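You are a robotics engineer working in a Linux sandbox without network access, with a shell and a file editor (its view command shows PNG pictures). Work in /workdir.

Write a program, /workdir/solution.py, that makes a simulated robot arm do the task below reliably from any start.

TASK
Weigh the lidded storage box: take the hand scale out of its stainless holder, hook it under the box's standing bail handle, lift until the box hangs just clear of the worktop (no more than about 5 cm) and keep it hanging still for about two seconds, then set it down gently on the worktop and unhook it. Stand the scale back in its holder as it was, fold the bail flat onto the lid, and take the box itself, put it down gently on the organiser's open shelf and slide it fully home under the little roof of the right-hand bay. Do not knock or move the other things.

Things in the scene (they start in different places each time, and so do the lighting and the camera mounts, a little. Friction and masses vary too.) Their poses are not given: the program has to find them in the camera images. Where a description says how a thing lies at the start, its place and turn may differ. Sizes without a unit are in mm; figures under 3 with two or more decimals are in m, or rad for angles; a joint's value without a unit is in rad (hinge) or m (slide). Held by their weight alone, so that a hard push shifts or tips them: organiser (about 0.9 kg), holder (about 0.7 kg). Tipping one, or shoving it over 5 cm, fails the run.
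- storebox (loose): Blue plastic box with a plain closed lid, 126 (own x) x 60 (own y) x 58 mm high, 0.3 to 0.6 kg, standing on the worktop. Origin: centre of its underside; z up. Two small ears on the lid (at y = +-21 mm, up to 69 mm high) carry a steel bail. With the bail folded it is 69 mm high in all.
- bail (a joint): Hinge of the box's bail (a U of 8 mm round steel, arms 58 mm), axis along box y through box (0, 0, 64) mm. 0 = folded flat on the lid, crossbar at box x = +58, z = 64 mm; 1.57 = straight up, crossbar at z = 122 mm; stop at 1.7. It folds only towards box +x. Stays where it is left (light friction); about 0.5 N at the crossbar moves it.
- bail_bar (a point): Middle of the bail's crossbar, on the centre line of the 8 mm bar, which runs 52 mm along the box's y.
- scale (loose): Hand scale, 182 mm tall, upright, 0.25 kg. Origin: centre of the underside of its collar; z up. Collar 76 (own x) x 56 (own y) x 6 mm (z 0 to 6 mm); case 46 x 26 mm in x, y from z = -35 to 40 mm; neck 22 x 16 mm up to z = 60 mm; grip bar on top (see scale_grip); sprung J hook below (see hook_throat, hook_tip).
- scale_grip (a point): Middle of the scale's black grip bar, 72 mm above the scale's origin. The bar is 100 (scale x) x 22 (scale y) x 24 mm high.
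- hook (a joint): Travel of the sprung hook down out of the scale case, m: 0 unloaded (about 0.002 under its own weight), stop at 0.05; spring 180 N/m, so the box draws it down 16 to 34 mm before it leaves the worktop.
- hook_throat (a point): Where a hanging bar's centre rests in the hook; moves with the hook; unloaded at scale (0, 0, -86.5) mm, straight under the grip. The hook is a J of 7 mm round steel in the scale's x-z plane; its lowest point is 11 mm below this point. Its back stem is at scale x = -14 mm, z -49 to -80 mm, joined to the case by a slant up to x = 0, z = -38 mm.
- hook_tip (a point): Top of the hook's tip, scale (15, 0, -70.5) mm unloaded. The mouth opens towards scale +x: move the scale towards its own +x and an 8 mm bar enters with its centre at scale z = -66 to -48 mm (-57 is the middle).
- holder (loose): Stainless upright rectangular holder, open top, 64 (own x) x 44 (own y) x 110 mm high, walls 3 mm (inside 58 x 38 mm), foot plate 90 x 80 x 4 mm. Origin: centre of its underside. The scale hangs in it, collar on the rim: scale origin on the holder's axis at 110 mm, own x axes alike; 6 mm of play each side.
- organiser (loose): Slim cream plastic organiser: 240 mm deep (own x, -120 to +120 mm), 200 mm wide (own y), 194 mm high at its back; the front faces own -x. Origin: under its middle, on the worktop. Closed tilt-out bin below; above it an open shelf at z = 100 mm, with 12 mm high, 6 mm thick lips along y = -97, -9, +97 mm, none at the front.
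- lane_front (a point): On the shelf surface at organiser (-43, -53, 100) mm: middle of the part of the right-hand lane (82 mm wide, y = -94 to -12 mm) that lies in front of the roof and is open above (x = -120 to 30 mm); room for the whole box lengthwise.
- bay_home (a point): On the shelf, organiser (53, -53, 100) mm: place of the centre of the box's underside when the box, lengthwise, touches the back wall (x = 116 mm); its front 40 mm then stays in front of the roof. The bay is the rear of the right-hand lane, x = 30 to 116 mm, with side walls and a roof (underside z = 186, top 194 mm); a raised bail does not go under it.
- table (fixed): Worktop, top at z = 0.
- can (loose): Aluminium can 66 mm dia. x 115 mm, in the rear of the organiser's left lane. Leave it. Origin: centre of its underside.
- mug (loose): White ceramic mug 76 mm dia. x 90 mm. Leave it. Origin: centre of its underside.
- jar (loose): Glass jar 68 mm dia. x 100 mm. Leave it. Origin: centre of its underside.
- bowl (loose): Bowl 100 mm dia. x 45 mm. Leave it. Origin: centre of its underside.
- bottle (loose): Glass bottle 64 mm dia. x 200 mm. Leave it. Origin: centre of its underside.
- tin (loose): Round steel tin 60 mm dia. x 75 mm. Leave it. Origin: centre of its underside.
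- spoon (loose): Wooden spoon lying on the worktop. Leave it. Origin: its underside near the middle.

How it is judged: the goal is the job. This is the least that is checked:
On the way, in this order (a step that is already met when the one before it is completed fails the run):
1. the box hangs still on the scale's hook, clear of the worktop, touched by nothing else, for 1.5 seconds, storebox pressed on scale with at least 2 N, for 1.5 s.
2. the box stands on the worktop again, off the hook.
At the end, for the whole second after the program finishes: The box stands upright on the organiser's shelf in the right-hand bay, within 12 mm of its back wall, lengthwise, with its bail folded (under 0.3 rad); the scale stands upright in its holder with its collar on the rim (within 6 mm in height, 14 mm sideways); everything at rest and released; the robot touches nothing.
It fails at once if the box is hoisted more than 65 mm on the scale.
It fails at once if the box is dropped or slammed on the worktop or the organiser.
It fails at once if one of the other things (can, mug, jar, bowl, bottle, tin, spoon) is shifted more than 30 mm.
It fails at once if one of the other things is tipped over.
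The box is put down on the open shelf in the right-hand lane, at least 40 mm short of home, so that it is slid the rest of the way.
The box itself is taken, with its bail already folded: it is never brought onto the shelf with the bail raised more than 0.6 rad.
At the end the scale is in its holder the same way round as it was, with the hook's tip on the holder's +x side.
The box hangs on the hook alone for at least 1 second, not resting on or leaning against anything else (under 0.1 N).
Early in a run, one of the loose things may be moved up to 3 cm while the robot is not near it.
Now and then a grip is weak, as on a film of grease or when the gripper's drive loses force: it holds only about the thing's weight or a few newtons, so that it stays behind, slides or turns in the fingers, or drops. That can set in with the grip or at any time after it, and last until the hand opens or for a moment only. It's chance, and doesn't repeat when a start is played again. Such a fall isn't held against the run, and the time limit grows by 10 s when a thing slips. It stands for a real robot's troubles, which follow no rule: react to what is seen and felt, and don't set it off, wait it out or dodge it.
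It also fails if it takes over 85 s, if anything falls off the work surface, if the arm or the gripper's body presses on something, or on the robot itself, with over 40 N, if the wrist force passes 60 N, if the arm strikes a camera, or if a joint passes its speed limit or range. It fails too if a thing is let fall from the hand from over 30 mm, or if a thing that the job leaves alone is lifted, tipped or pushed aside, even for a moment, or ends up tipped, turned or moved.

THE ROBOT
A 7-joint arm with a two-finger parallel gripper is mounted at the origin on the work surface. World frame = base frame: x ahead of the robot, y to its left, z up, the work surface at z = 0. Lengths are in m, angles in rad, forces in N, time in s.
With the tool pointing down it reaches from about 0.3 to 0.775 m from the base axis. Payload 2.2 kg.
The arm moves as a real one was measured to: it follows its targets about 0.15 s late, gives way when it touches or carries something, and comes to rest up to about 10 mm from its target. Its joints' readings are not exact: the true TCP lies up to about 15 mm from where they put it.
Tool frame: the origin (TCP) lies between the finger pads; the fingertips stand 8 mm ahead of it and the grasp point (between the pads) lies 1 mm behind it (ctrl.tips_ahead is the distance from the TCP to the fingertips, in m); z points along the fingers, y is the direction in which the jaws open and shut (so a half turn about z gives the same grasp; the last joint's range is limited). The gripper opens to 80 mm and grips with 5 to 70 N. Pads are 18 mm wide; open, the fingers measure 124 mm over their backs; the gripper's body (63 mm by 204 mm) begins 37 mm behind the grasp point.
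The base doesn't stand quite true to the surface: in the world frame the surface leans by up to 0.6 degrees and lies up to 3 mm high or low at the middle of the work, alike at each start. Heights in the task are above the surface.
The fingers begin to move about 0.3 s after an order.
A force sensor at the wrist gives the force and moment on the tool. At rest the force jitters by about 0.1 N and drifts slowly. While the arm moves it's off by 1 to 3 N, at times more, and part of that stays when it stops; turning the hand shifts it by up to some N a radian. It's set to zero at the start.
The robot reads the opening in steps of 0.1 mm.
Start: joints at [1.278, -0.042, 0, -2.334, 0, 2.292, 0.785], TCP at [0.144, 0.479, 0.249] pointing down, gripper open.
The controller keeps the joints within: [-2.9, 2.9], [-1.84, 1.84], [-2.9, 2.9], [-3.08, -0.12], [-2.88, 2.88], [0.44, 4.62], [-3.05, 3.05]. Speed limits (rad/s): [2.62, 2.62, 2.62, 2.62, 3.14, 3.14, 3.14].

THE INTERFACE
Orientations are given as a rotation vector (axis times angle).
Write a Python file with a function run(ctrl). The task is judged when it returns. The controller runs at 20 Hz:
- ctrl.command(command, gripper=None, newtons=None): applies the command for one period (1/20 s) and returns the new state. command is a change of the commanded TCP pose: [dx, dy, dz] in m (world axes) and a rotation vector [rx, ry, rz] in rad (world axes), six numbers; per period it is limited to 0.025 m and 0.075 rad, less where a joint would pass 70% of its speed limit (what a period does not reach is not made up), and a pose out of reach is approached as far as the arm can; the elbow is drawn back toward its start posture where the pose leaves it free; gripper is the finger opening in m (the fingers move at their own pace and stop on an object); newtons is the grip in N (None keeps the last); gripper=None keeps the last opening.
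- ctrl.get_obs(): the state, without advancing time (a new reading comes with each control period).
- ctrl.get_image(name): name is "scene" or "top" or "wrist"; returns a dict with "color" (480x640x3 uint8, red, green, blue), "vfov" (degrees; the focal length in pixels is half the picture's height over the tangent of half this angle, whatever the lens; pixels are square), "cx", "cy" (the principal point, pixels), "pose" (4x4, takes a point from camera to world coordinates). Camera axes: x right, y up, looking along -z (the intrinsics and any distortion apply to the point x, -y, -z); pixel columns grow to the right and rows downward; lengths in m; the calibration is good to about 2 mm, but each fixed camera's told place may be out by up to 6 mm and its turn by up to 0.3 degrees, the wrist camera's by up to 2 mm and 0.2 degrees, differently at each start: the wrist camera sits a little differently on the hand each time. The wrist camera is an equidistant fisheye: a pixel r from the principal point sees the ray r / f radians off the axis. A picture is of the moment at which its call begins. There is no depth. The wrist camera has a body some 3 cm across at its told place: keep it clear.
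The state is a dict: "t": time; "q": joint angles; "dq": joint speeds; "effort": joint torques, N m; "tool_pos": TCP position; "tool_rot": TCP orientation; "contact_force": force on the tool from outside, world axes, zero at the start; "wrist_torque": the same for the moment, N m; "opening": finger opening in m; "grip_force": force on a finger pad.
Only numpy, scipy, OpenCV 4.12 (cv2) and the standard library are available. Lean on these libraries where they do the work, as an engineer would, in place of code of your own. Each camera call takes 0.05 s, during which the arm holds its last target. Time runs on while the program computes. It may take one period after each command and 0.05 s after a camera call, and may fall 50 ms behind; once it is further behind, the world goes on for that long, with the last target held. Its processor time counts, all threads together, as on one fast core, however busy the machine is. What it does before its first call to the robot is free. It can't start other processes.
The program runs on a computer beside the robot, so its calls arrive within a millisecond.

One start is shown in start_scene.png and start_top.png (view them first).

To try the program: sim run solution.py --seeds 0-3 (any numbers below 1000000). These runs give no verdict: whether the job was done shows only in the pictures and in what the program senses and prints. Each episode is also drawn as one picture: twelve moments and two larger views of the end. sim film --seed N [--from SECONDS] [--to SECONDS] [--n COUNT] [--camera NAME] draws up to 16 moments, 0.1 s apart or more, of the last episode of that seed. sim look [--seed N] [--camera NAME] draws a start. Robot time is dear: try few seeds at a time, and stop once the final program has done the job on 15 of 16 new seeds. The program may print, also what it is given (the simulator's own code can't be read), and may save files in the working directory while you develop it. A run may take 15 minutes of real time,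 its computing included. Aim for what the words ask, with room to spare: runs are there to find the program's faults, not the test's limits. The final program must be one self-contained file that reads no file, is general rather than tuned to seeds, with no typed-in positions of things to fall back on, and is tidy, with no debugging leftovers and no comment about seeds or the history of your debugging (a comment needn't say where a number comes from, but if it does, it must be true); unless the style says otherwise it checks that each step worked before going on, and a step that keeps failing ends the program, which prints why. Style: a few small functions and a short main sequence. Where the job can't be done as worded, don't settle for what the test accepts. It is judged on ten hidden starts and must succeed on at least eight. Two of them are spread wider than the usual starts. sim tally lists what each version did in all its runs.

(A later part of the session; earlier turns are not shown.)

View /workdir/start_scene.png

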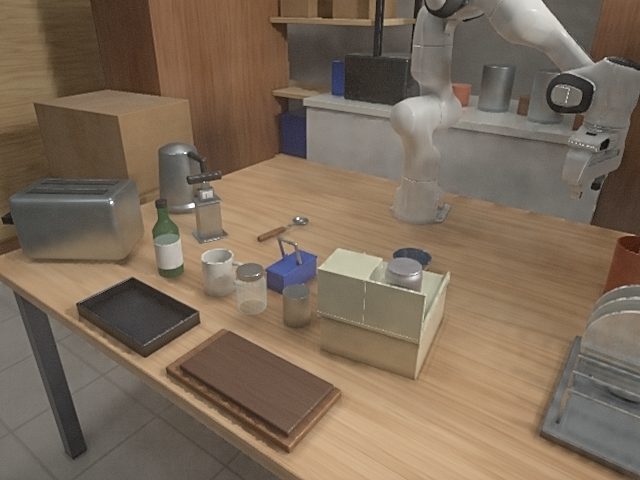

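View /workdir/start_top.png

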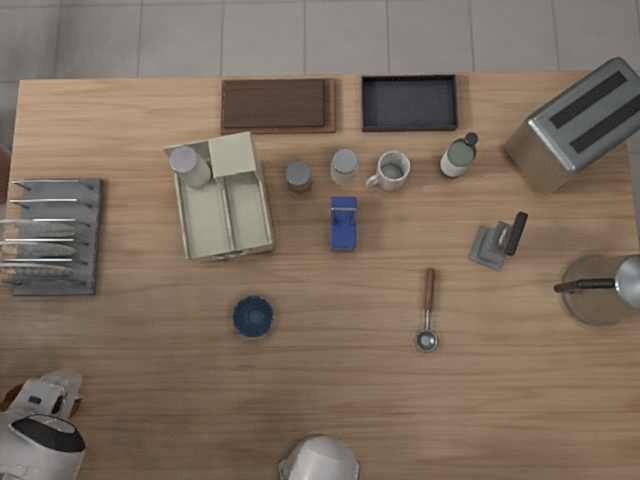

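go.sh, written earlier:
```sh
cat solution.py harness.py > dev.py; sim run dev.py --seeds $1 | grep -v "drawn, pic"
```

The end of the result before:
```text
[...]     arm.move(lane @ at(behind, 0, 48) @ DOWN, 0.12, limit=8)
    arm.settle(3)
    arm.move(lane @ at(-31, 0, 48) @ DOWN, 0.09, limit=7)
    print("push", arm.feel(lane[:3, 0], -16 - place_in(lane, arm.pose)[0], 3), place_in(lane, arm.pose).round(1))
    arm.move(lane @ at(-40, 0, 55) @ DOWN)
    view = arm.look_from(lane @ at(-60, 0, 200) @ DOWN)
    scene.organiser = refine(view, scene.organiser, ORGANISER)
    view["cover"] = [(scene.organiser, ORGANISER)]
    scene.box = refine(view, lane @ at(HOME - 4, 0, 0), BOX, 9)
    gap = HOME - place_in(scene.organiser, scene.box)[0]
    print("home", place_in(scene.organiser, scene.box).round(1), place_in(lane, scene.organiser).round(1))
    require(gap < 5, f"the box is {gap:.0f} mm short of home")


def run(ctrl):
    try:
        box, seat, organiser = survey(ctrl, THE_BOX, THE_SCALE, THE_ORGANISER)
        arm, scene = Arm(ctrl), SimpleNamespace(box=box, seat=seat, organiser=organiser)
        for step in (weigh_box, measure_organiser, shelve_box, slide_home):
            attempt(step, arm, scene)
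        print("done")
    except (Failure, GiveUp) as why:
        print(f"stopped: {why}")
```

```bash
cd /workdir && cat -n solution.py | sed -n 1,420p
```

```bash
cd /workdir && cat -n solution.py | sed -n 421,800p; cat harness.py go.sh th.py
```

```text
     1	"""Weigh the storage box on the hand scale, put the scale back, fold the bail and shelve the box.
     2	
     3	The top camera finds the things roughly; the wrist camera measures each one just before it is used, so that
     4	the arm's calibration error drops out. Poses are 4x4 matrices. Sizes and offsets within a thing are in mm.
     5	The box and the scale look alike from both ends: their +x is taken to be the end away from the robot.
     6	"""
     7	from collections import deque, namedtuple
     8	from contextlib import suppress
     9	from types import SimpleNamespace
    10	
    11	import cv2
    12	import numpy as np
    13	from scipy.spatial.transform import Rotation
    14	
    15	cv2.setNumThreads(1)
    16	MM = 1e-3
    17	PERIOD = 0.05
    18	
    19	
    20	class Failure(Exception):
    21	    """A step did not work."""
    22	
    23	
    24	class GiveUp(Exception):
    25	    """A step keeps failing."""
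    26	
    27	
    28	def require(ok, why):
    29	    if not ok:
    30	        raise Failure(why)
    31	
    32	
    33	# ---------------------------------------------------------------- poses
    34	
    35	inv = np.linalg.inv
    36	
    37	
    38	def pose_of(position, rotvec):
    39	    T = np.eye(4)
    40	    T[:3, :3], T[:3, 3] = cv2.Rodrigues(np.array(rotvec, float))[0], position
    41	    return T
    42	
    43	
    44	def at(x, y, z):
    45	    return pose_of(np.array([x, y, z]) * MM, [0, 0, 0])
    46	
    47	
    48	def apply(T, points):
    49	    return points @ T[:3, :3].T + T[:3, 3]
    50	
    51	
    52	def place_in(frame, T):
    53	    """Position of T in a frame, in mm."""
    54	    return (inv(frame) @ T)[:3, 3] / MM
    55	
    56	
    57	def yaw_of(T):
    58	    return np.arctan2(T[1, 0], T[0, 0])
    59	
    60	
    61	def level(T):
    62	    return pose_of(T[:3, 3], [0, 0, yaw_of(T)])
    63	
    64	
    65	def difference(A, B):
    66	    """Shift and turn, in world axes, that take B to A."""
    67	    return np.r_[A[:3, 3] - B[:3, 3], Rotation.from_matrix(A[:3, :3] @ B[:3, :3].T).as_rotvec()]
    68	
    69	
    70	def displaced(T, d):
    71	    moved = pose_of(T[:3, 3] + d[:3], d[3:])
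    72	    moved[:3, :3] = moved[:3, :3] @ T[:3, :3]
    73	    return moved
    74	
    75	
    76	def nudged(T, d):
    77	    """T shifted and turned in its own axes."""
    78	    return T @ pose_of(d[:3], d[3:])
    79	
    80	
    81	DOWN = pose_of([0, 0, 0], [np.pi, 0, 0])
    82	UP = np.array([0, 0, 1.0])
    83	
    84	# ---------------------------------------------------------------- shapes
    85	
    86	Shape = namedtuple("Shape", "points tangents outward radius solids")
    87	
    88	
    89	def make_shape(blocks, spacing, screens=()):
    90	    """Edge points of a union of blocks, each (x0, x1, y0, y1, z0, z1, radius of rounding); screens only hide."""
    91	    table = np.array([*blocks, *screens], float)
    92	    radii = table[:, 6]
    93	    cores = table[:, :6].reshape(-1, 3, 2) + radii[:, None, None] * [1, -1]
    94	    corners = [(i, j) for i in (0, 1) for j in (0, 1)]
    95	    rows = []
    96	    for core, radius in zip(cores[:len(blocks)], radii):
    97	        for a, b, c in ((0, 1, 2), (1, 2, 0), (2, 0, 1)):
    98	            sides = np.array([(2 * i - 1) * np.eye(3)[b] + (2 * j - 1) * np.eye(3)[c] for i, j in corners])
    99	            for (i, j), outward in zip(corners, sides):
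   100	                for s in np.linspace(*core[a], int(np.ptp(core[a]) / spacing) + 2)[1:-1]:
   101	                    point = np.roll([s, core[b, i], core[c, j]], a)
   102	                    around = (point + 0.1 * sides)[:, None]
   103	                    filled = ((around > cores[..., 0]) & (around < cores[..., 1])).all(-1).any(-1).sum()
   104	                    if radius or filled % 2:
   105	                        rows.append((point * MM, np.eye(3)[a], outward, radius * MM))
   106	    solids = (cores + (0.6 * radii[:, None, None] - 0.1) * [-1, 1]) * MM
   107	    return Shape(*map(np.array, zip(*rows)), solids)
   108	
   109	
   110	SCALE_GRASP, BOX_GRASP = 71, 44  # height of the TCP on the scale and on the box
   111	COLLAR, GRIP = (-38, 38, -28, 28, 0, 6, 0.5), (-50, 50, -12, 12, 60, 84, 2)  # the glossy grip shows no true edges
   112	FOOT = (-45, 45, -40, 40, -110, -106, 0)  # the holder's frame is at its rim, where the scale's origin belongs
   113	BOX_BLOCKS = [(-63, 63, -30, 30, 0, 52, 0), (-64, 64, -31, 31, 52, 55.5, 0)]  # body, and the lid's rim
   114	HOLDER = make_shape([FOOT, (-32, -29, -22, 22, -106, 0, 0), (29, 32, -22, 22, -106, 0, 0),
   115	                     (-29, 29, -22, -19, -106, 0, 0), (-29, 29, 19, 22, -106, 0, 0)], 4)
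   116	SEATED_SCALE = make_shape([COLLAR, FOOT], 2, [GRIP, (-32, 32, -22, 22, -106, 0, 0)])
   117	SCALE_COLLAR = make_shape([COLLAR], 2, [GRIP])
   118	SCALE = make_shape([COLLAR, GRIP], 2, [(-12, 12, -35, 35, 60, 70, 0)])  # the screen stands for the fingers
   119	BOX = make_shape(BOX_BLOCKS, 4)
   120	BAIL = make_shape([(54, 62, -30, 30, -4, 4, 4), (10, 62, -30, -22, -4, 4, 4), (10, 62, 22, 30, -4, 4, 4)], 4)
   121	FOLDED_BOX = make_shape([*BOX_BLOCKS, (54, 62, -30, 30, 60, 68, 4), (10, 62, -30, -22, 60, 68, 4),
   122	                       (10, 62, 22, 30, 60, 68, 4)], 3)
   123	ORGANISER = make_shape([(-120, 120, -100, 100, 0, 100, 0), (116, 120, -100, 100, 100, 194, 0),
   124	                        (30, 120, -100, -6, 186, 194, 0)]
   125	                       + [(-120, 120, y - 3, y + 3, 100, 112, 0) for y in (-97, -9, 97)]
   126	                       + [(30, 120, y - 3, y + 3, 112, 186, 0) for y in (-97, -9)], 8)
   127	
   128	# How a thing looks from above: level patches (colour, z, rectangle, weight against that colour around it).
   129	Thing = namedtuple("Thing", "name shape height turn patches")
   130	THE_BOX = Thing("box", BOX, 0, np.pi / 2, [("blue", 55, (-63, 63, -30, 30), 1.0)])
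   131	THE_SCALE = Thing("scale", SEATED_SCALE, 110, np.pi / 2, [("black", 77, (-50, 50, -11, 11), 1.0),
   132	                                         ("grey", 6, (-38, 38, -28, 28), 0.7),
   133	                                         ("grey", -106, (-45, 45, -40, 40), 1.0)])
   134	THE_ORGANISER = Thing("organiser", ORGANISER, 0, 0.75, [("cream", 105, (-120, 120, -100, 100), 1.0),
   135	                                                  ("cream", 194, (30, 120, -100, -6), 0.2)])
   136	
   137	# ---------------------------------------------------------------- vision
   138	
   139	
   140	def photo(ctrl, camera):
   141	    view = dict(ctrl.get_image(camera), fisheye=camera == "wrist", cover=[])
   142	    lab = cv2.cvtColor(view["color"], cv2.COLOR_RGB2LAB).astype(np.float32)
   143	    view["lab"] = cv2.GaussianBlur(lab, (0, 0), 0.8) * np.float32([0.5, 1, 1])
   144	    return view
   145	
   146	
   147	def project(view, points):
   148	    c = apply(inv(view["pose"]), points) * [1, -1, -1]
   149	    r = np.hypot(c[..., 0], c[..., 1]) + 1e-9
   150	    gain = np.arctan2(r, c[..., 2]) / r if view["fisheye"] else 1 / c[..., 2]
   151	    focal = 240 / np.tan(np.radians(view["vfov"]) / 2)
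   152	    return c[..., :2] * focal * gain[..., None] + [view["cx"], view["cy"]]
   153	
   154	
   155	def sample(image, pixels):
   156	    return cv2.remap(image, pixels.astype(np.float32), None, cv2.INTER_LINEAR, borderMode=cv2.BORDER_REPLICATE)
   157	
   158	
   159	def colour_map(view, colour, points):
   160	    """How well the picture shows a colour at world points, 0 to 1, judged against the worktop's wood."""
   161	    def ramp(value, zero, one):
   162	        return np.clip((value - zero) / (one - zero), 0, 1)
   163	
   164	    coarse = view["color"][::8, ::8] + 1.0
   165	    light, wood = np.median(coarse[..., 1]), np.percentile(coarse[..., 0] / coarse[..., 1], 65)
   166	    r, g, b = cv2.split(sample(cv2.blur(view["color"], (3, 3)), project(view, points)) + np.float32(1))
   167	    if colour == "blue":
   168	        return ramp((b + r - 2 * g) / b, 0.03, 0.15) * ramp(b / r, 1.1, 1.4)
   169	    if colour == "black":
   170	        return ramp(np.maximum(r, b) / light, 0.85, 0.55)
   171	    if colour == "grey":
   172	        return ramp(np.abs(r - b) / g, 0.3, 0.15)
   173	    return ramp(r / g / wood, 0.95, 0.89) * ramp(g / b, 1.04, 1.1) * ramp(g / light, 0.5, 0.7)
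   174	
   175	
   176	def patch_kernel(rectangle, surround, yaw, cell):
   177	    x0, x1, y0, y1 = rectangle
   178	    n = int((np.hypot(max(-x0, x1), max(-y0, y1)) + 20) / cell)
   179	    u, v = np.mgrid[-n:n + 1, -n:n + 1] * cell
   180	    x, y = u * np.cos(yaw) + v * np.sin(yaw), v * np.cos(yaw) - u * np.sin(yaw)
   181	    outside = np.max([x0 - x, x - x1, y0 - y, y - y1], axis=0)
   182	    inside, ring = np.clip(0.5 - outside / cell, 0, 1), (outside > cell) & (outside < 20)
   183	    return (inside / inside.sum() - surround * ring / ring.sum()).astype(np.float32)
   184	
   185	
   186	def best_match(view, thing, centre, radius, turn, cell):
   187	    """Score and pose of the best match of a thing's colour patches within a radius (mm) and a turn (rad) of a level pose."""
   188	    steps = np.arange(-radius - 160, radius + 160, cell)
   189	    x, y = np.meshgrid(steps, steps, indexing="ij")
   190	    planes = []
   191	    for colour, z, _, _ in thing.patches:
   192	        points = apply(centre, np.dstack([x, y, np.full_like(x, z)]) * MM)
   193	        planes.append(colour_map(view, colour, points).astype(np.float32))
   194	        for hider in view["cover"]:
   195	            planes[-1][blocked(view, points.reshape(-1, 3), *hider).reshape(x.shape)] = 0.5
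   196	    places = apply(centre, np.dstack([x, y, 0 * x]) * MM)
   197	    allowed = (np.hypot(x, y) < radius) & (np.hypot(places[..., 0], places[..., 1]) < 0.79)
   198	    matches = []
   199	    for yaw in np.linspace(-turn, turn, 2 * int(turn / (0.02 * cell)) + 1):
   200	        parts = [cv2.filter2D(plane, -1, patch_kernel(*patch[2:], yaw, cell))
   201	                 for plane, patch in zip(planes, thing.patches)]
   202	        score = allowed * np.prod(np.maximum(parts, 0), axis=0) ** (1 / len(parts))
   203	        best = np.unravel_index(score.argmax(), score.shape)
   204	        matches.append((score[best], pose_of(places[best], [0, 0, yaw_of(centre) + yaw])))
   205	    return max(matches, key=lambda match: match[0])
   206	
   207	
   208	def search(view, thing, centres, radius, turn, cell):
   209	    score, T = max((best_match(view, thing, centre, radius, turn, cell) for centre in centres), key=lambda m: m[0])
   210	    require(score > 0.4, f"the {thing.name} is not to be seen")
   211	    return T
   212	
   213	
   214	def blocked(view, points, T, shape):
   215	    """Which world points does a shape at T hide?"""
   216	    start = apply(inv(T), points)
   217	    ray = apply(inv(T), view["pose"][:3, 3]) - start + 1e-9
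   218	    t = (shape.solids - start[:, None, :, None]) / ray[:, None, :, None]
   219	    enter, leave = t.min(-1).max(-1), t.max(-1).min(-1)
   220	    return ((enter < leave) & (leave > 0)).any(-1)
   221	
   222	
   223	def outline(view, T, shape):
   224	    """The visible edge points of a shape at T, in its own frame, with their pixels and edge normals."""
   225	    side = np.cross(shape.tangents, apply(inv(T), view["pose"][:3, 3]) - shape.points)
   226	    side *= np.sign((side * shape.outward).sum(1, keepdims=True)) / np.linalg.norm(side, axis=1, keepdims=True)
   227	    points = shape.points + shape.radius[:, None] * side
   228	    pixels = project(view, apply(T, points))
   229	    along = project(view, apply(T, points + MM * shape.tangents)) - pixels
   230	    keep = (shape.radius == 0) | (side * shape.outward >= 0).all(1)
   231	    keep &= ((pixels > 5) & (pixels < [635, 400])).all(1)  # the hand fills the rows below
   232	    for hider in ((T, shape), *view["cover"]):
   233	        keep[keep] = ~blocked(view, apply(T, points[keep]), *hider)
   234	    require(keep.any(), "a thing is out of the wrist camera's view")
   235	    return points[keep], pixels[keep], (along[:, ::-1] * [1, -1] / np.linalg.norm(along, axis=1)[:, None])[keep]
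   236	
   237	
   238	def edge_strength(view, pixels, normals, reach):
   239	    """Colour gradient across each edge point, at offsets from -reach to reach pixels."""
   240	    line = pixels[:, None] + np.arange(-reach - 1, reach + 2)[:, None] * normals[:, None]
   241	    colours = sum(sample(view["lab"], line + k * (normals[:, ::-1] * [1, -1])[:, None]) for k in (-2, 0, 2)) / 3
   242	    return np.linalg.norm(colours[:, 2:] - colours[:, :-2], axis=2)
   243	
   244	
   245	def edge_model(view, T, shape):
   246	    """The outline's pixels and normals, and how far each of the six pose parameters moves it along them."""
   247	    points, pixels, normals = outline(view, T, shape)
   248	    moved = [project(view, apply(nudged(T, d), points)) - pixels for d in np.eye(6) * 1e-4]
   249	    return pixels, normals, (np.array(moved) * normals).sum(2).T / 1e-4
   250	
   251	
   252	def overlay_scores(profiles, J, nudges):
   253	    """Mean of the points' score profiles at the offsets that each nudge of the pose gives them."""
   254	    reach = profiles.shape[1] // 2
   255	    return profiles[np.arange(len(J)), np.clip(np.rint(nudges @ J.T).astype(int), -reach, reach) + reach].mean(-1)
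   256	
   257	
   258	def snap(view, T, shape, slack):
   259	    """Grid search, within the slack in each pose parameter, for the best overlay on the picture's edges."""
   260	    pixels, normals, J = edge_model(view, T, shape)
   261	    strength = edge_strength(view, pixels, normals, 50) ** 2
   262	    profiles = cv2.blur(cv2.dilate(strength / (strength + 64), np.ones((1, 3))), (3, 1))
   263	    nudges = np.stack(np.meshgrid(*[np.linspace(-s, s, 7 if s else 1) for s in slack]), -1).reshape(-1, 6)
   264	    return nudged(T, nudges[overlay_scores(profiles, J, nudges).argmax()])
   265	
   266	
   267	def fit(view, T, shape, spread):
   268	    """Robust fit of a shape to the nearest edges: its pose, and the share of the outline that was found."""
   269	    total = np.zeros(6)
   270	    for reach in (8, 5, 3, 2):
   271	        pixels, normals, J = edge_model(view, T, shape)
   272	        strength = edge_strength(view, pixels, normals, reach + 1)
   273	        offsets, middle = np.arange(-reach, reach + 1), strength[:, 1:-1]
   274	        peaks = (middle >= strength[:, :-2]) & (middle > strength[:, 2:])
   275	        k = (peaks * middle * np.exp(-0.5 * (offsets / reach) ** 2)).argmax(1)
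   276	        before, top, after = (strength[np.arange(len(k)), k + i] for i in range(3))
   277	        error = offsets[k] + np.clip(0.5 * (before - after) / (before - 2 * top + after - 1e-6), -0.5, 0.5)
   278	        weight, d = peaks.any(1) * top ** 2 / (top ** 2 + 36), np.zeros(6)
   279	        for _ in range(4):
   280	            w = 0.3 * weight / (1 + (3 * (error - J @ d) / reach) ** 2)
   281	            d = np.linalg.solve(J.T * w @ J + np.diag(spread ** -2), J.T * w @ error - total / spread ** 2)
   282	        T, total = nudged(T, d), total + d
   283	    return T, np.mean(weight * (np.abs(error - J @ d) < 1.5))
   284	
   285	
   286	def refine(view, T, shape, slack=4, rise=2):
   287	    """Pose of a standing thing that is known to within the slack sideways and the rise in height (mm)."""
   288	    for share in (1, 0.4):
   289	        T = snap(view, T, shape, np.array([slack, slack, rise, 0, 0, 7 * slack]) * share * MM)
   290	    T, found = fit(view, T, shape, np.array([0.01, 0.01, rise * MM / 2, 0.005, 0.005, 0.1]))
   291	    require(found > 0.25, f"only {found:.0%} of a thing's outline is where it should be")
   292	    return level(T)
   293	
   294	
   295	def locate(view, thing, guess, rise=2):
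   296	    """Pose of a standing thing that is known to within a few centimetres."""
   297	    return refine(view, search(view, thing, [guess], 75, 0.3, 3), thing.shape, 6, rise)
   298	
   299	
   300	def bail_pose(box, angle):
   301	    return box @ pose_of([0, 0, 64 * MM], [0, -angle, 0])
   302	
   303	
   304	def bail_angle(view, box):
   305	    """The angle at which the bail's outline lies on edges and its crossbar does not show the lid's blue."""
   306	    def edges(T):
   307	        strength = edge_strength(view, *outline(view, T, BAIL)[1:], 1).max(1)
   308	        return np.mean(strength / (strength + 12))
   309	
   310	    angles = np.arange(0, 1.75, 0.025)
   311	    poses = [bail_pose(box, angle) for angle in angles]
   312	    bar = np.array([(58, y, 0) for y in range(-20, 21, 4)]) * MM
   313	    blue = colour_map(view, "blue", np.array([apply(T, bar) for T in poses])).mean(1)
   314	    require(blue.min() < 0.5, "there is no bail on top of the box")
   315	    return angles[np.argmax([edges(T) for T in poses] - 0.3 * blue)]
   316	
   317	
   318	class Hold:
   319	    """A thing in the hand: its pose there, and how its edges looked in the wrist camera when it was gripped."""
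   320	
   321	    SLIDES, TURNS, ROLLS = np.arange(-8, 20) * MM, np.arange(-12, 13) * 0.0125, np.arange(-4, 5) * 0.0125
   322	
   323	    def __init__(self, view, pose, shape, width):
   324	        self.pose = self.gripped = pose
   325	        self.shape, self.width, self.slip = shape, width, (8, 12)  # the places of zero in SLIDES and TURNS
   326	        self.pixels, self.normals, self.J = edge_model(view, view["tool"] @ pose, shape)
   327	        end = np.abs(self.normals[:, 1]) > 0.7  # the few end edges, which show a turn, count as much as the sides
   328	        self.pattern = self.profiles(view, 0)[:, 0] * 0.5 / np.where(end, end.mean(), 1 - end.mean())[:, None]
   329	        slide, turn, roll = np.meshgrid(self.SLIDES, self.TURNS, self.ROLLS, indexing="ij")
   330	        self.nudges = np.stack([turn * pose[2, 3], roll * pose[2, 3], -slide, roll, -turn, 0 * roll], -1)
   331	
   332	    def profiles(self, view, reach):
   333	        strength = np.sqrt(edge_strength(view, self.pixels, self.normals, reach + 8))
   334	        windows = np.lib.stride_tricks.sliding_window_view(strength, 17, axis=1)
   335	        windows = windows - windows.mean(2, keepdims=True)
   336	        return windows / (np.linalg.norm(windows, axis=2, keepdims=True) + 1)
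   337	
   338	    def slipped(self, view):
   339	        """Has it slid or turned in the fingers? If so, follow it. A roll is only the pads squaring it."""
   340	        likeness = np.einsum("nsk,nk->ns", self.profiles(view, 50), self.pattern)
   341	        scores = overlay_scores(likeness, self.J, self.nudges).max(2)
   342	        best = np.unravel_index((scores - 0.5 * np.abs(self.TURNS)).argmax(), scores.shape)
   343	        pose = pose_of([0, 0, self.SLIDES[best[0]]], [0, self.TURNS[best[1]], 0]) @ self.gripped
   344	        self.dbg = scores[self.slip], scores[best], self.SLIDES[best[0]] * 1e3, self.TURNS[best[1]]
   345	        if scores[best] < scores[self.slip] + 0.1 or np.linalg.norm(place_in(self.pose, pose)) < 2.5:
   346	            return False
   347	        self.slip, self.pose = best, pose
   348	        return True
   349	
   350	
   351	def survey(ctrl, *things):
   352	    view = photo(ctrl, "top")
   353	    return [search(view, thing, [at(400, 0, thing.height)], 600, thing.turn, 6) for thing in things]
   354	
   355	
   356	# ---------------------------------------------------------------- arm
   357	
   358	LINKS = [pose_of([a, 0, 0], [twist * np.pi / 2, 0, 0]) @ pose_of([0, 0, d], [0, 0, 0]) for a, d, twist in
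   359	         [(0, 0.333, 0), (0, 0, -1), (0, 0.316, 1), (0.0825, 0, 1), (-0.0825, 0.384, -1), (0, 0, 1), (0.088, 0, 1)]]
   360	JOINT_STIFFNESS, TOOL_STIFFNESS = np.array([52, 39, 65, 32, 45, 32, 13]), np.repeat([550, 18], 3)
   361	FRICTION, DAMPING = np.array([0.4, 0.8, 0.25, 0.2, 0.75, 0.75, 0.33]), np.array([3, 5, 2.7, 6.2, 2.7, 2.9, 0.8])
   362	MAX_TRIM = np.repeat([0.025, 0.05], 3)
   363	GRIP_FORCE = 50
   364	
   365	
   366	def jacobian(obs):
   367	    T, columns = np.eye(4), []
   368	    for link, angle in zip(LINKS, obs["q"]):
   369	        T = T @ link @ pose_of([0, 0, 0], [0, 0, angle])
   370	        columns.append(np.r_[np.cross(T[:3, 2], obs["tool_pos"] - T[:3, 3]), T[:3, 2]])
   371	    return np.array(columns).T
   372	
   373	
   374	class Arm:
   375	    """Smooth moves, with feed-forward and a slow trim against friction and sag, and the thing in the hand."""
   376	
   377	    def __init__(self, ctrl):
   378	        self.ctrl, self.obs = ctrl, ctrl.get_obs()
   379	        self.goal = self.sent = self.pose
   380	        self.trail = deque([self.goal] * 5, maxlen=5)  # the arm runs about three periods late
   381	        self.forces = deque([self.obs["contact_force"]] * 6, maxlen=6)
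   382	        self.trim, self.motion, self.sense = np.zeros(6), np.zeros(6), np.zeros(7)
   383	        self.fingers = {}
   384	        self.hand_eye = inv(ctrl.get_image("wrist")["pose"]) @ self.pose
   385	        self.held = None
   386	        self.wary = False  # whether a slip interrupts the present step
   387	
   388	    @property
   389	    def pose(self):
   390	        return pose_of(self.obs["tool_pos"], self.obs["tool_rot"])
   391	
   392	    @property
   393	    def firm(self):
   394	        return self.obs["grip_force"] > 0.7 * GRIP_FORCE
   395	
   396	    def force(self, periods=6):
   397	        return np.mean(list(self.forces)[-periods:], axis=0)
   398	
   399	    def lead(self, motion):
   400	        """How far the target must run ahead to overcome friction, damping and inertia in a period's motion."""
   401	        J = jacobian(self.obs)
   402	        turns = np.linalg.pinv(J) @ motion
   403	        self.sense = np.clip(self.sense + turns / 0.001, -1, 1)
   404	        change, self.motion = motion - self.motion, motion
   405	        stiffness = np.diag(JOINT_STIFFNESS) + J.T * TOOL_STIFFNESS @ J
   406	        torque = FRICTION * self.sense + DAMPING * turns / PERIOD
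   407	        return J @ np.linalg.solve(stiffness, torque) - 0.6 * motion + change
   408	
   409	    def step(self, goal, trim=True):
   410	        speed = np.linalg.norm(difference(self.trail[-1], self.trail[0]) * [1, 1, 1, 0.3, 0.3, 0.3]) / (4 * PERIOD)
   411	        error = np.mean([difference(late, self.pose) for late in list(self.trail)[:3]], axis=0)
   412	        correction = trim * 0.12 / (1 + (speed / 0.06) ** 2) * error
   413	        self.trim = np.clip(self.trim + correction, -MAX_TRIM, MAX_TRIM)
   414	        target = displaced(goal, self.trim + self.lead(difference(goal, self.goal) + correction))
   415	        command = difference(target, self.sent)
   416	        command /= max(1, np.linalg.norm(command[:3]) / 0.0245, np.linalg.norm(command[3:]) / 0.074)
   417	        self.obs = self.ctrl.command(command, **self.fingers)
   418	        self.goal, self.sent = goal, displaced(self.sent, command)
   419	        self.trail.append(goal)
   420	        self.forces.append(self.obs["contact_force"])
```

```text
   421	        if self.held and self.obs["opening"] < self.held.width - 0.004:
   422	            self.release(78)
   423	            raise Failure("the thing has left the fingers")
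   424	        if not self.firm:
   425	            self.alarm("the grip has gone weak")
   426	
   427	    def alarm(self, why):
   428	        if self.wary:
   429	            self.wary = False
   430	            raise Failure(why)
   431	
   432	    def wait(self, seconds):
   433	        for _ in range(round(seconds / PERIOD)):
   434	            self.step(self.goal, trim=False)
   435	
   436	    def reach(self, goal, speed=0.42, limit=None, watch=False):
   437	        """Straight move with a peak speed, which may watch the hold; False if it met the limit (N) and backed off."""
   438	        start, d, base = self.goal, difference(goal, self.goal), self.force()
   439	        length, angle = np.linalg.norm(d[:3]), np.linalg.norm(d[3:])
   440	        speed = min(speed, 1.2 * np.linalg.norm(start[:2, 3] + d[:2] / 2))  # near the base, joint 1 sets the pace
   441	        seconds = max(1.5 * length / speed, 1.5 * angle / 1.3, np.sqrt(6 * length / 1.3), 0.2)
   442	        for n, u in enumerate(np.linspace(0, 1, int(np.ceil(seconds / PERIOD)) + 1)[1:]):
   443	            self.step(displaced(start, d * u * u * (3 - 2 * u)))
   444	            if limit and (base - self.force(2)) @ d[:3] > limit * length:
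   445	                self.goal = self.pose
   446	                self.reach(start)
   447	                return False
   448	            if watch and n % 2:
   449	                self.look()
   450	        return True
   451	
   452	    def move(self, goal, speed=0.42, **options):
   453	        require(self.reach(goal, speed, **options), "something is in the way")
   454	
   455	    def settle(self, tolerance, lever=0):
   456	        """Wait, 0.8 s at most, until the point a lever ahead of the TCP is within the tolerance (mm)."""
   457	        for n in range(16):
   458	            self.step(self.goal)
   459	            error = place_in(self.goal @ at(0, 0, lever), self.pose @ at(0, 0, lever))
   460	            if n >= 3 and np.linalg.norm(error) < tolerance:
   461	                return
   462	
   463	    def feel(self, direction, distance, newtons, speed=0.02):
   464	        """Creep along a direction for a distance (mm); True as soon as the resistance has grown by newtons."""
   465	        start, base = self.pose, self.force()
   466	        for _ in range(int((distance + 10) * MM / speed / PERIOD)):
   467	            self.step(displaced(self.goal, np.r_[direction, 0, 0, 0] * speed * PERIOD), trim=False)
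   468	            if (base - self.force(2)) @ direction > newtons:
   469	                return True
   470	            if difference(self.pose, start)[:3] @ direction > distance * MM:
   471	                break
   472	        return False
   473	
   474	    def rise(self, height):
   475	        if self.goal[2, 3] < (height - 2) * MM:
   476	            self.move(at(0, 0, height - self.goal[2, 3] / MM) @ self.goal)
   477	
   478	    def look(self):
   479	        """A wrist picture. The held thing is checked in it, and hides what lies behind it."""
   480	        view = photo(self.ctrl, "wrist")
   481	        view["tool"], self.obs = view["pose"] @ self.hand_eye, self.ctrl.get_obs()
   482	        if self.held:
   483	            if self.held.slipped(view):
   484	                self.alarm("the thing has moved in the fingers")
   485	            view["cover"] = [(view["tool"] @ self.held.pose, self.held.shape)]
   486	        return view
   487	
   488	    def look_from(self, goal):
   489	        self.move(goal)
   490	        self.wait(0.3)
   491	        return self.look()
   492	
   493	    def open(self, width):
   494	        self.held, self.wary, self.fingers = None, False, dict(gripper=width * MM, newtons=GRIP_FORCE)
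   495	
   496	    def release(self, width):
   497	        """Open, and wait until the fingers are nearly there."""
   498	        self.open(width)
   499	        for _ in range(30):
   500	            if self.obs["opening"] > (width - 8) * MM:
   501	                return
   502	            self.wait(PERIOD)
   503	
   504	    def shut(self):
   505	        """Close, and wait until the fingers have stopped."""
   506	        self.open(0)
   507	        for n in range(35):
   508	            before = self.obs["opening"]
   509	            if before < 0.002:
   510	                return
   511	            self.wait(PERIOD)
   512	            if n > 8 and before - self.obs["opening"] < 0.0002:
   513	                return
   514	
   515	    def grip(self, shape, pose, width):
   516	        """Close on a thing of a width (mm) that stands at a pose."""
   517	        self.shut()
   518	        self.wait(0.1)
   519	        if abs(self.obs["opening"] / MM - width) > 2.5 or not self.firm:
   520	            self.release(78)
   521	            raise Failure("the fingers did not close flat and firmly")
   522	        held = inv(self.pose) @ pose
   523	        held = displaced(held, difference(DOWN, held) * [0, 1, 0, 1, 0, 1])  # the pads centre and square it
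   524	        self.held, self.wary = Hold(self.look(), held, shape, self.obs["opening"]), True
   525	
   526	    def carry(self, pose, speed=0.35, **options):
   527	        """Bring the held thing to a pose."""
   528	        self.move(pose @ inv(self.held.pose), speed, **options)
   529	
   530	    def height_over(self, pose):
   531	        return place_in(pose, self.pose @ self.held.pose)[2]
   532	
   533	    def set_down(self, pose, width):
   534	        """Lower the held thing onto its place below, by touch for the last millimetres, and let go."""
   535	        self.wary = False
   536	        if self.height_over(pose) > 12:
   537	            self.carry(pose @ at(0, 0, 6), 0.06, limit=6)
   538	        self.wait(0.15)
   539	        touched = self.feel(-UP, self.height_over(pose) + (7 if self.firm else 0), 3)
   540	        print("touch", touched, place_in(pose, self.pose @ self.held.pose).round(1))
   541	        self.release(width)
   542	
   543	
   544	# ---------------------------------------------------------------- the job
   545	
   546	BAR = 122  # height of the upright bail's crossbar
   547	MOUTH, THROAT = 59, 88.5  # depth of the hook's mouth and throat below the scale's origin
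   548	SPRING = 0.18  # N per mm
   549	LANE, HOME = at(0, -53, 100), 53  # the right-hand lane on the organiser, and the box's end place along it
   550	LIFT = 48  # the hook's spring takes up 16 to 34 mm of it
   551	
   552	
   553	def attempt(step, arm, scene, tries=4):
   554	    for _ in range(tries):
   555	        try:
   556	            return step(arm, scene)
   557	        except Failure as why:
   558	            print(f"{step.__name__}: {why}")
   559	    raise GiveUp(f"{step.__name__} failed {tries} times")
   560	
   561	
   562	def crossbar(view, box):
   563	    return place_in(box, bail_pose(box, bail_angle(view, box)) @ at(58, 0, 0))
   564	
   565	
   566	def take_scale(arm, scene):
   567	    arm.rise(280)
   568	    arm.open(55)
   569	    scene.seat = locate(arm.look_from(scene.seat @ at(-10, 0, 170) @ DOWN), THE_SCALE, scene.seat, 12)
   570	    arm.move(scene.seat @ at(0, 0, 115) @ DOWN, 0.15)
   571	    arm.settle(3)
   572	    scene.seat = refine(arm.look(), scene.seat, SEATED_SCALE, 3, 4)
   573	    arm.move(scene.seat @ at(0, 0, SCALE_GRASP) @ DOWN, 0.08, limit=8)
   574	    arm.settle(1.2)
   575	    arm.grip(SCALE, scene.seat, 22)
   576	    arm.carry(scene.seat @ at(0, 0, 40), 0.12)
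   577	    arm.wait(0.15)
   578	    arm.look()
   579	    arm.carry(scene.seat @ at(0, 0, 135), 0.2)
   580	
   581	
   582	def approach_bail(arm, scene):
   583	    """Hold the hook's mouth level with the crossbar, a little short of it; return the crossbar's place."""
   584	    view = arm.look_from(scene.box @ at(-85, 0, 245) @ inv(arm.held.pose))
   585	    scene.box = locate(view, THE_BOX, scene.box, 12)
   586	    x, _, z = crossbar(view, scene.box)
   587	    arm.carry(scene.box @ at(x - 50, 0, z + MOUTH), 0.15, limit=5)
   588	    arm.settle(3, 130)
   589	    view = arm.look()
   590	    scene.box = refine(view, scene.box, BOX, 8)
   591	    return crossbar(view, scene.box)
   592	
   593	
   594	def hang_box(arm, scene, bar):
   595	    arm.carry(scene.box @ at(bar[0], 0, bar[2] + MOUTH), 0.07)
   596	    arm.settle(2, 130)
   597	    arm.wait(0.15)
   598	    tare = arm.force()[2]
   599	    arm.carry(scene.box @ at(0, 0, BAR + THROAT), 0.06)
   600	    arm.carry(scene.box @ at(0, 0, BAR + THROAT + LIFT), 0.035, watch=True)
   601	    arm.settle(2)
   602	    for _ in range(5):
   603	        arm.wait(0.4)
   604	        view = arm.look()
   605	    weight = tare - arm.force()[2]
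   606	    require(weight > 1.8, "the box is not on the hook")
   607	    height = place_in(scene.box, refine(view, scene.box @ at(0, 0, LIFT - weight / SPRING), BOX, 6, 9))[2]
   608	    require(height > 6, "the box is not clear of the worktop")
   609	    arm.wary = False
   610	    print(f"the box weighs {weight / 9.81:.2f} kg, hanging {height:.0f} mm above the worktop")
   611	
   612	
   613	def unhook(arm, scene):
   614	    """Set the box down, if it hangs, and draw the hook out from under the bail."""
   615	    require(arm.held, "the scale has fallen")
   616	    arm.wary = False
   617	    if place_in(scene.box, arm.goal @ arm.held.pose)[2] > BAR + THROAT + 12:
   618	        arm.carry(scene.box @ at(0, 0, BAR + THROAT + 5), 0.05)
   619	    arm.look()
   620	    arm.carry(scene.box @ at(0, 0, BAR + MOUTH), 0.08)
   621	    arm.settle(2, 130)
   622	    arm.carry(scene.box @ at(-50, 0, BAR + MOUTH), 0.1)
   623	    arm.wait(0.2)
   624	    view = arm.look()
   625	    scene.box = locate(view, THE_BOX, scene.box, 1)
   626	    gap = crossbar(view, scene.box)[0] - place_in(scene.box, arm.pose @ arm.held.pose)[0]
   627	    require(gap > 28, "the hook is still under the bail")
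   628	
   629	
   630	def insert_scale(arm, scene):
   631	    """Bring the scale to its holder and let the case in, trying a little to each side if it catches."""
   632	    arm.rise(310)
   633	    view = arm.look_from(scene.seat @ at(-40, 0, 130) @ inv(arm.held.pose))
   634	    scene.seat = refine(view, scene.seat, HOLDER, 6, 1)
   635	    arm.carry(scene.seat @ at(0, 0, 115), 0.15)
   636	    arm.settle(5, 130)
   637	    for x, y in ((0, 0), (0, 4), (6, 0), (-6, 0), (0, -4)):
   638	        aim = scene.seat @ at(x, y, 0)
   639	        arm.carry(aim @ at(0, 0, 48), 0.12, limit=5)
   640	        arm.settle(1.5, 100)
   641	        if arm.reach(aim @ at(0, 0, 6) @ inv(arm.held.pose), 0.06, limit=5):
   642	            return aim
   643	    raise Failure("the scale does not go into its holder")
   644	
   645	
   646	def return_scale(arm, scene):
   647	    arm.wary = False
   648	    if arm.held:
   649	        inside = (np.abs(place_in(scene.seat, arm.goal @ arm.held.pose)) < [15, 15, 100]).all()
   650	        arm.set_down(scene.seat if inside else insert_scale(arm, scene), 48)
   651	    view = arm.look_from(scene.seat @ at(-10, 0, 170) @ DOWN)
   652	    error = place_in(scene.seat, refine(view, search(view, THE_SCALE, [scene.seat], 30, 0.2, 3), SCALE_COLLAR))
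   653	    print("seated", error.round(1))
   654	    require(np.hypot(*error[:2]) < 12 and abs(error[2]) < 6, "the scale is not seated in its holder")
   655	
   656	
   657	def weigh_box(arm, scene):
   658	    """Whatever goes wrong, the scale goes back into its holder, ready for a fresh grip."""
   659	    try:
   660	        take_scale(arm, scene)
   661	        bar = approach_bail(arm, scene)
   662	        try:
   663	            hang_box(arm, scene, bar)
   664	        finally:
   665	            attempt(unhook, arm, scene, 2)
   666	    finally:
   667	        attempt(return_scale, arm, scene)
   668	
   669	
   670	def measure_organiser(arm, scene):
   671	    arm.rise(280)
   672	    arm.open(0)
   673	    view = arm.look_from(scene.organiser @ at(-50, -30, 320) @ DOWN)
   674	    scene.organiser = locate(view, THE_ORGANISER, scene.organiser, 12)
   675	
   676	
   677	def inspect_box(arm, scene):
   678	    """Measure the box from above and return the bail's angle."""
   679	    if np.hypot(*place_in(scene.box, arm.goal)[:2]) > 80:
   680	        arm.rise(240)
   681	        arm.move(at(0, 0, 240 - scene.box[2, 3] / MM) @ scene.box @ at(-45, 0, 0) @ DOWN)
   682	    view = arm.look_from(scene.box @ at(-45, 0, 160) @ DOWN)
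   683	    scene.box = locate(view, THE_BOX, scene.box)
   684	    angle = bail_angle(view, scene.box)
   685	    if angle < 0.3:
   686	        scene.box = refine(view, scene.box, FOLDED_BOX, 4, 0.3)
   687	    return angle
   688	
   689	
   690	def fold_bail(arm, scene):
   691	    """Tip the bail over with the fingertips' front edge, then follow its arc down with their underside."""
   692	    angle = inspect_box(arm, scene)
   693	    if angle < 0.16:
   694	        return
   695	    arm.shut()
   696	    if angle > 1:
   697	        arm.move(scene.box @ at(-30, 0, 124) @ DOWN, 0.15)
   698	        arm.settle(2)
   699	        arm.move(scene.box @ at(27, 0, 124) @ DOWN, 0.1)
   700	    else:
   701	        arm.move(scene.box @ at(58 * np.cos(angle), 0, 140) @ DOWN)
   702	    for stage in (0.6, 0.15):
   703	        if stage < angle:
   704	            arm.move(scene.box @ at(58 * np.cos(stage) - 2, 0, 75 + 58 * np.sin(stage)) @ DOWN, 0.09)
   705	    arm.wait(0.15)
   706	    print("fold", round(angle, 2), arm.feel(-UP, 12, 3), place_in(scene.box, arm.pose).round(1))
   707	    arm.move(scene.box @ at(45, 0, 135) @ DOWN)
   708	    arm.open(78)
   709	    before = scene.box
   710	    view = arm.look_from(scene.box @ at(5, 0, 135) @ DOWN)
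   711	    scene.box = refine(view, scene.box, FOLDED_BOX, 5, 0.3)
   712	    print("bail", bail_angle(view, scene.box), place_in(before, scene.box).round(1))
   713	    require(bail_angle(view, scene.box) < 0.16, "the bail is not flat")
   714	
   715	
   716	def take_box(arm, scene):
   717	    arm.release(78)
   718	    arm.move(scene.box @ at(0, 0, BOX_GRASP) @ DOWN, 0.13, limit=8)
   719	    arm.settle(2)
   720	    arm.grip(FOLDED_BOX, scene.box, 60)
   721	    try:
   722	        arm.carry(scene.box @ at(0, 0, 20), 0.08)
   723	        arm.wait(0.15)
   724	        arm.look()
   725	        arm.carry(at(0, 0, 132 - place_in(scene.organiser, scene.box)[2]) @ scene.box, 0.2)
   726	    except Failure:
   727	        if arm.held:
   728	            arm.set_down(scene.box, 78)
   729	        raise
   730	
   731	
   732	def find_box(arm, scene):
   733	    """Find the box somewhere below the hand, on the worktop or on the shelf."""
   734	    below = level(arm.goal @ DOWN)
   735	    arm.rise(330)
   736	    view = arm.look_from(arm.goal @ at(-30, 0, 0))
   737	    floors = [at(0, 0, z - below[2, 3] / MM) @ below for z in scene.organiser[2, 3] / MM + np.array([0, 100])]
   738	    scene.box = refine(view, search(view, THE_BOX, floors, 150, 0.9, 4), FOLDED_BOX, 6, 6)
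   739	
   740	
   741	def put_on_shelf(arm, scene):
   742	    """Carry the box to the open part of the right-hand lane; if it falls on the way, find it again."""
   743	    arm.wary = False
   744	    x, y, _ = place_in(scene.organiser, arm.goal @ arm.held.pose)
   745	    try:
   746	        if x > -45:  # get in front of the roof before going sideways
   747	            arm.carry(scene.organiser @ at(-55, y, 132))
   748	        arm.carry(scene.organiser @ LANE @ at(-53, 0, 32))
   749	        arm.settle(3)
   750	        view = arm.look()
   751	        with suppress(Failure):  # the box hides much of it; the earlier measurement will do as well
   752	            scene.organiser = refine(view, scene.organiser, ORGANISER, 6, 1)
   753	        scene.box = scene.organiser @ LANE @ at(-48, 0, 0)
   754	        arm.set_down(scene.box, 78)
   755	    except Failure:
   756	        if arm.held:
   757	            raise GiveUp("the box does not go down into its lane")
   758	        find_box(arm, scene)
   759	        raise
   760	
   761	
   762	def shelve_box(arm, scene):
   763	    attempt(fold_bail, arm, scene)
   764	    take_box(arm, scene)
   765	    put_on_shelf(arm, scene)
   766	
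   767	
   768	def slide_home(arm, scene):
   769	    lane = scene.organiser @ LANE
   770	    behind = place_in(lane, scene.box)[0] - 87
   771	    arm.rise(lane[2, 3] / MM + 90)
   772	    arm.open(20)
   773	    arm.move(lane @ at(behind, 0, 90) @ DOWN)
   774	    arm.move(lane @ at(behind, 0, 48) @ DOWN, 0.12, limit=8)
   775	    arm.settle(3)
   776	    arm.move(lane @ at(-31, 0, 48) @ DOWN, 0.09, limit=7)
   777	    print("push", arm.feel(lane[:3, 0], -16 - place_in(lane, arm.pose)[0], 3), place_in(lane, arm.pose).round(1))
   778	    arm.move(lane @ at(-40, 0, 55) @ DOWN)
   779	    view = arm.look_from(lane @ at(-60, 0, 200) @ DOWN)
   780	    scene.organiser = refine(view, scene.organiser, ORGANISER)
   781	    view["cover"] = [(scene.organiser, ORGANISER)]
   782	    scene.box = refine(view, lane @ at(HOME - 4, 0, 0), BOX, 9)
   783	    gap = HOME - place_in(scene.organiser, scene.box)[0]
   784	    print("home", place_in(scene.organiser, scene.box).round(1), place_in(lane, scene.organiser).round(1))
   785	    require(gap < 5, f"the box is {gap:.0f} mm short of home")
   786	
   787	
   788	def run(ctrl):
   789	    try:
   790	        box, seat, organiser = survey(ctrl, THE_BOX, THE_SCALE, THE_ORGANISER)
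   791	        arm, scene = Arm(ctrl), SimpleNamespace(box=box, seat=seat, organiser=organiser)
   792	        for step in (weigh_box, measure_organiser, shelve_box, slide_home):
   793	            attempt(step, arm, scene)
   794	        print("done")
   795	    except (Failure, GiveUp) as why:
   796	        print(f"stopped: {why}")

import pickle as _pk, sys as _sys, hashlib as _h, traceback as _tb
_L=dict(obs=[],im=[],fits=[]); _run=run; _fit=fit; _photo=photo; _T=[0]
_print=print
def print(*a): _print(f"[{_T[0]:.1f}]",*a)
def _who():
    f=_sys._getframe(); n=[]
    while f: n.append(f.f_code.co_name); f=f.f_back
    n=n[:n.index('run')] if 'run' in n else n
    return '/'.join(x for x in n[::-1] if x[0] not in '_<' and x not in('step','command','photo','fit','attempt'))
def photo(ctrl,camera):
    v=_photo(ctrl,camera); v['id']=len(_L['im']); _L['im'].append(dict({k:x for k,x in v.items() if k!='lab'},t=_T[0],who=_who(),obs=ctrl.get_obs())); return v
def fit(view,T,shape,spread):
    R,q=_fit(view,T,shape,spread); cover=view['cover']
    nm=lambda s:[k for k,x in globals().items() if x is s][0]
    _L['fits'].append(dict(id=view['id'],T0=T,T=R,q=q,shape=nm(shape),cover=[(c[0],nm(c[1])) for c in cover],tool=view.get('tool'),who=_who(),t=_T[0])); return R,q
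_step=Arm.step
def _st(self,goal,*a,**k):
    try: _step(self,goal,*a,**k)
    finally: _T[0]=self.obs['t']; _L['obs'].append(dict(self.obs,goal=goal,trim=self.trim.copy(),who=_who()))
Arm.step=_st
def run(ctrl):
    try: _run(ctrl)
    except Exception: _print(_tb.format_exc())
    finally:
        O=_L['obs']; ev=[]
        for a,b in zip(O,O[1:]):
            if a['grip_force']>45 and b['grip_force']<35 and 'release' not in b['who']: ev.append((round(b['t'],1),round(b['grip_force']),b['who']))
        F=[(round(float(np.linalg.norm(o['contact_force'])),1),round(o['t'],1),o['who']) for o in O if not any(w in o['who'] for w in('hang_box','unhook','set_down','fold_bail','slide_home','rise','put_on','take_box/carry'))]
        print('weak',ev,'maxF',max(F))
        k=_h.md5(_L['im'][0]['pose'].tobytes()).hexdigest()[:4]
        print('log',k); _pk.dump(_L,open(f'd/r_{k}.pkl','wb'))

_sl=Hold.slipped
def _slp(self,view):
    r=_sl(self,view); _L.setdefault('hold',[]).append((view['id'],_T[0],r,self.dbg)); return r
Hold.slipped=_slp
cat solution.py harness.py > dev.py; sim run dev.py --seeds $1 | grep -v "drawn, pic"
from cal import *
import sys
for k in sys.argv[1:]:
    L=pickle.load(open(f'd/r_{k}.pkl','rb')); H=None; print(k,end=' '); ids={h[0] for h in L['hold']}; last=None; mx=0
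    for i,v in enumerate(L['im']):
        if v['who'].endswith('grip/look'):
            w=P(v); w['tool']=pose_of(v['obs']['tool_pos'],v['obs']['tool_rot']); sc='scale' in v['who']
            H=Hold(w,DOWN@at(0,0,-71 if sc else -44),SCALE if sc else FOLDED_BOX,0)
        elif i in ids:
            r=H.slipped(P(v)); mx=max(mx,H.dbg[1]-H.dbg[0])
            if r or H.dbg[1]-H.dbg[0]>.06: print('SLIP'*r+'%.2f/%.2f(%.0f,%.2f)'%H.dbg,end=' ')
    print('max gain %.2f'%mx)
```

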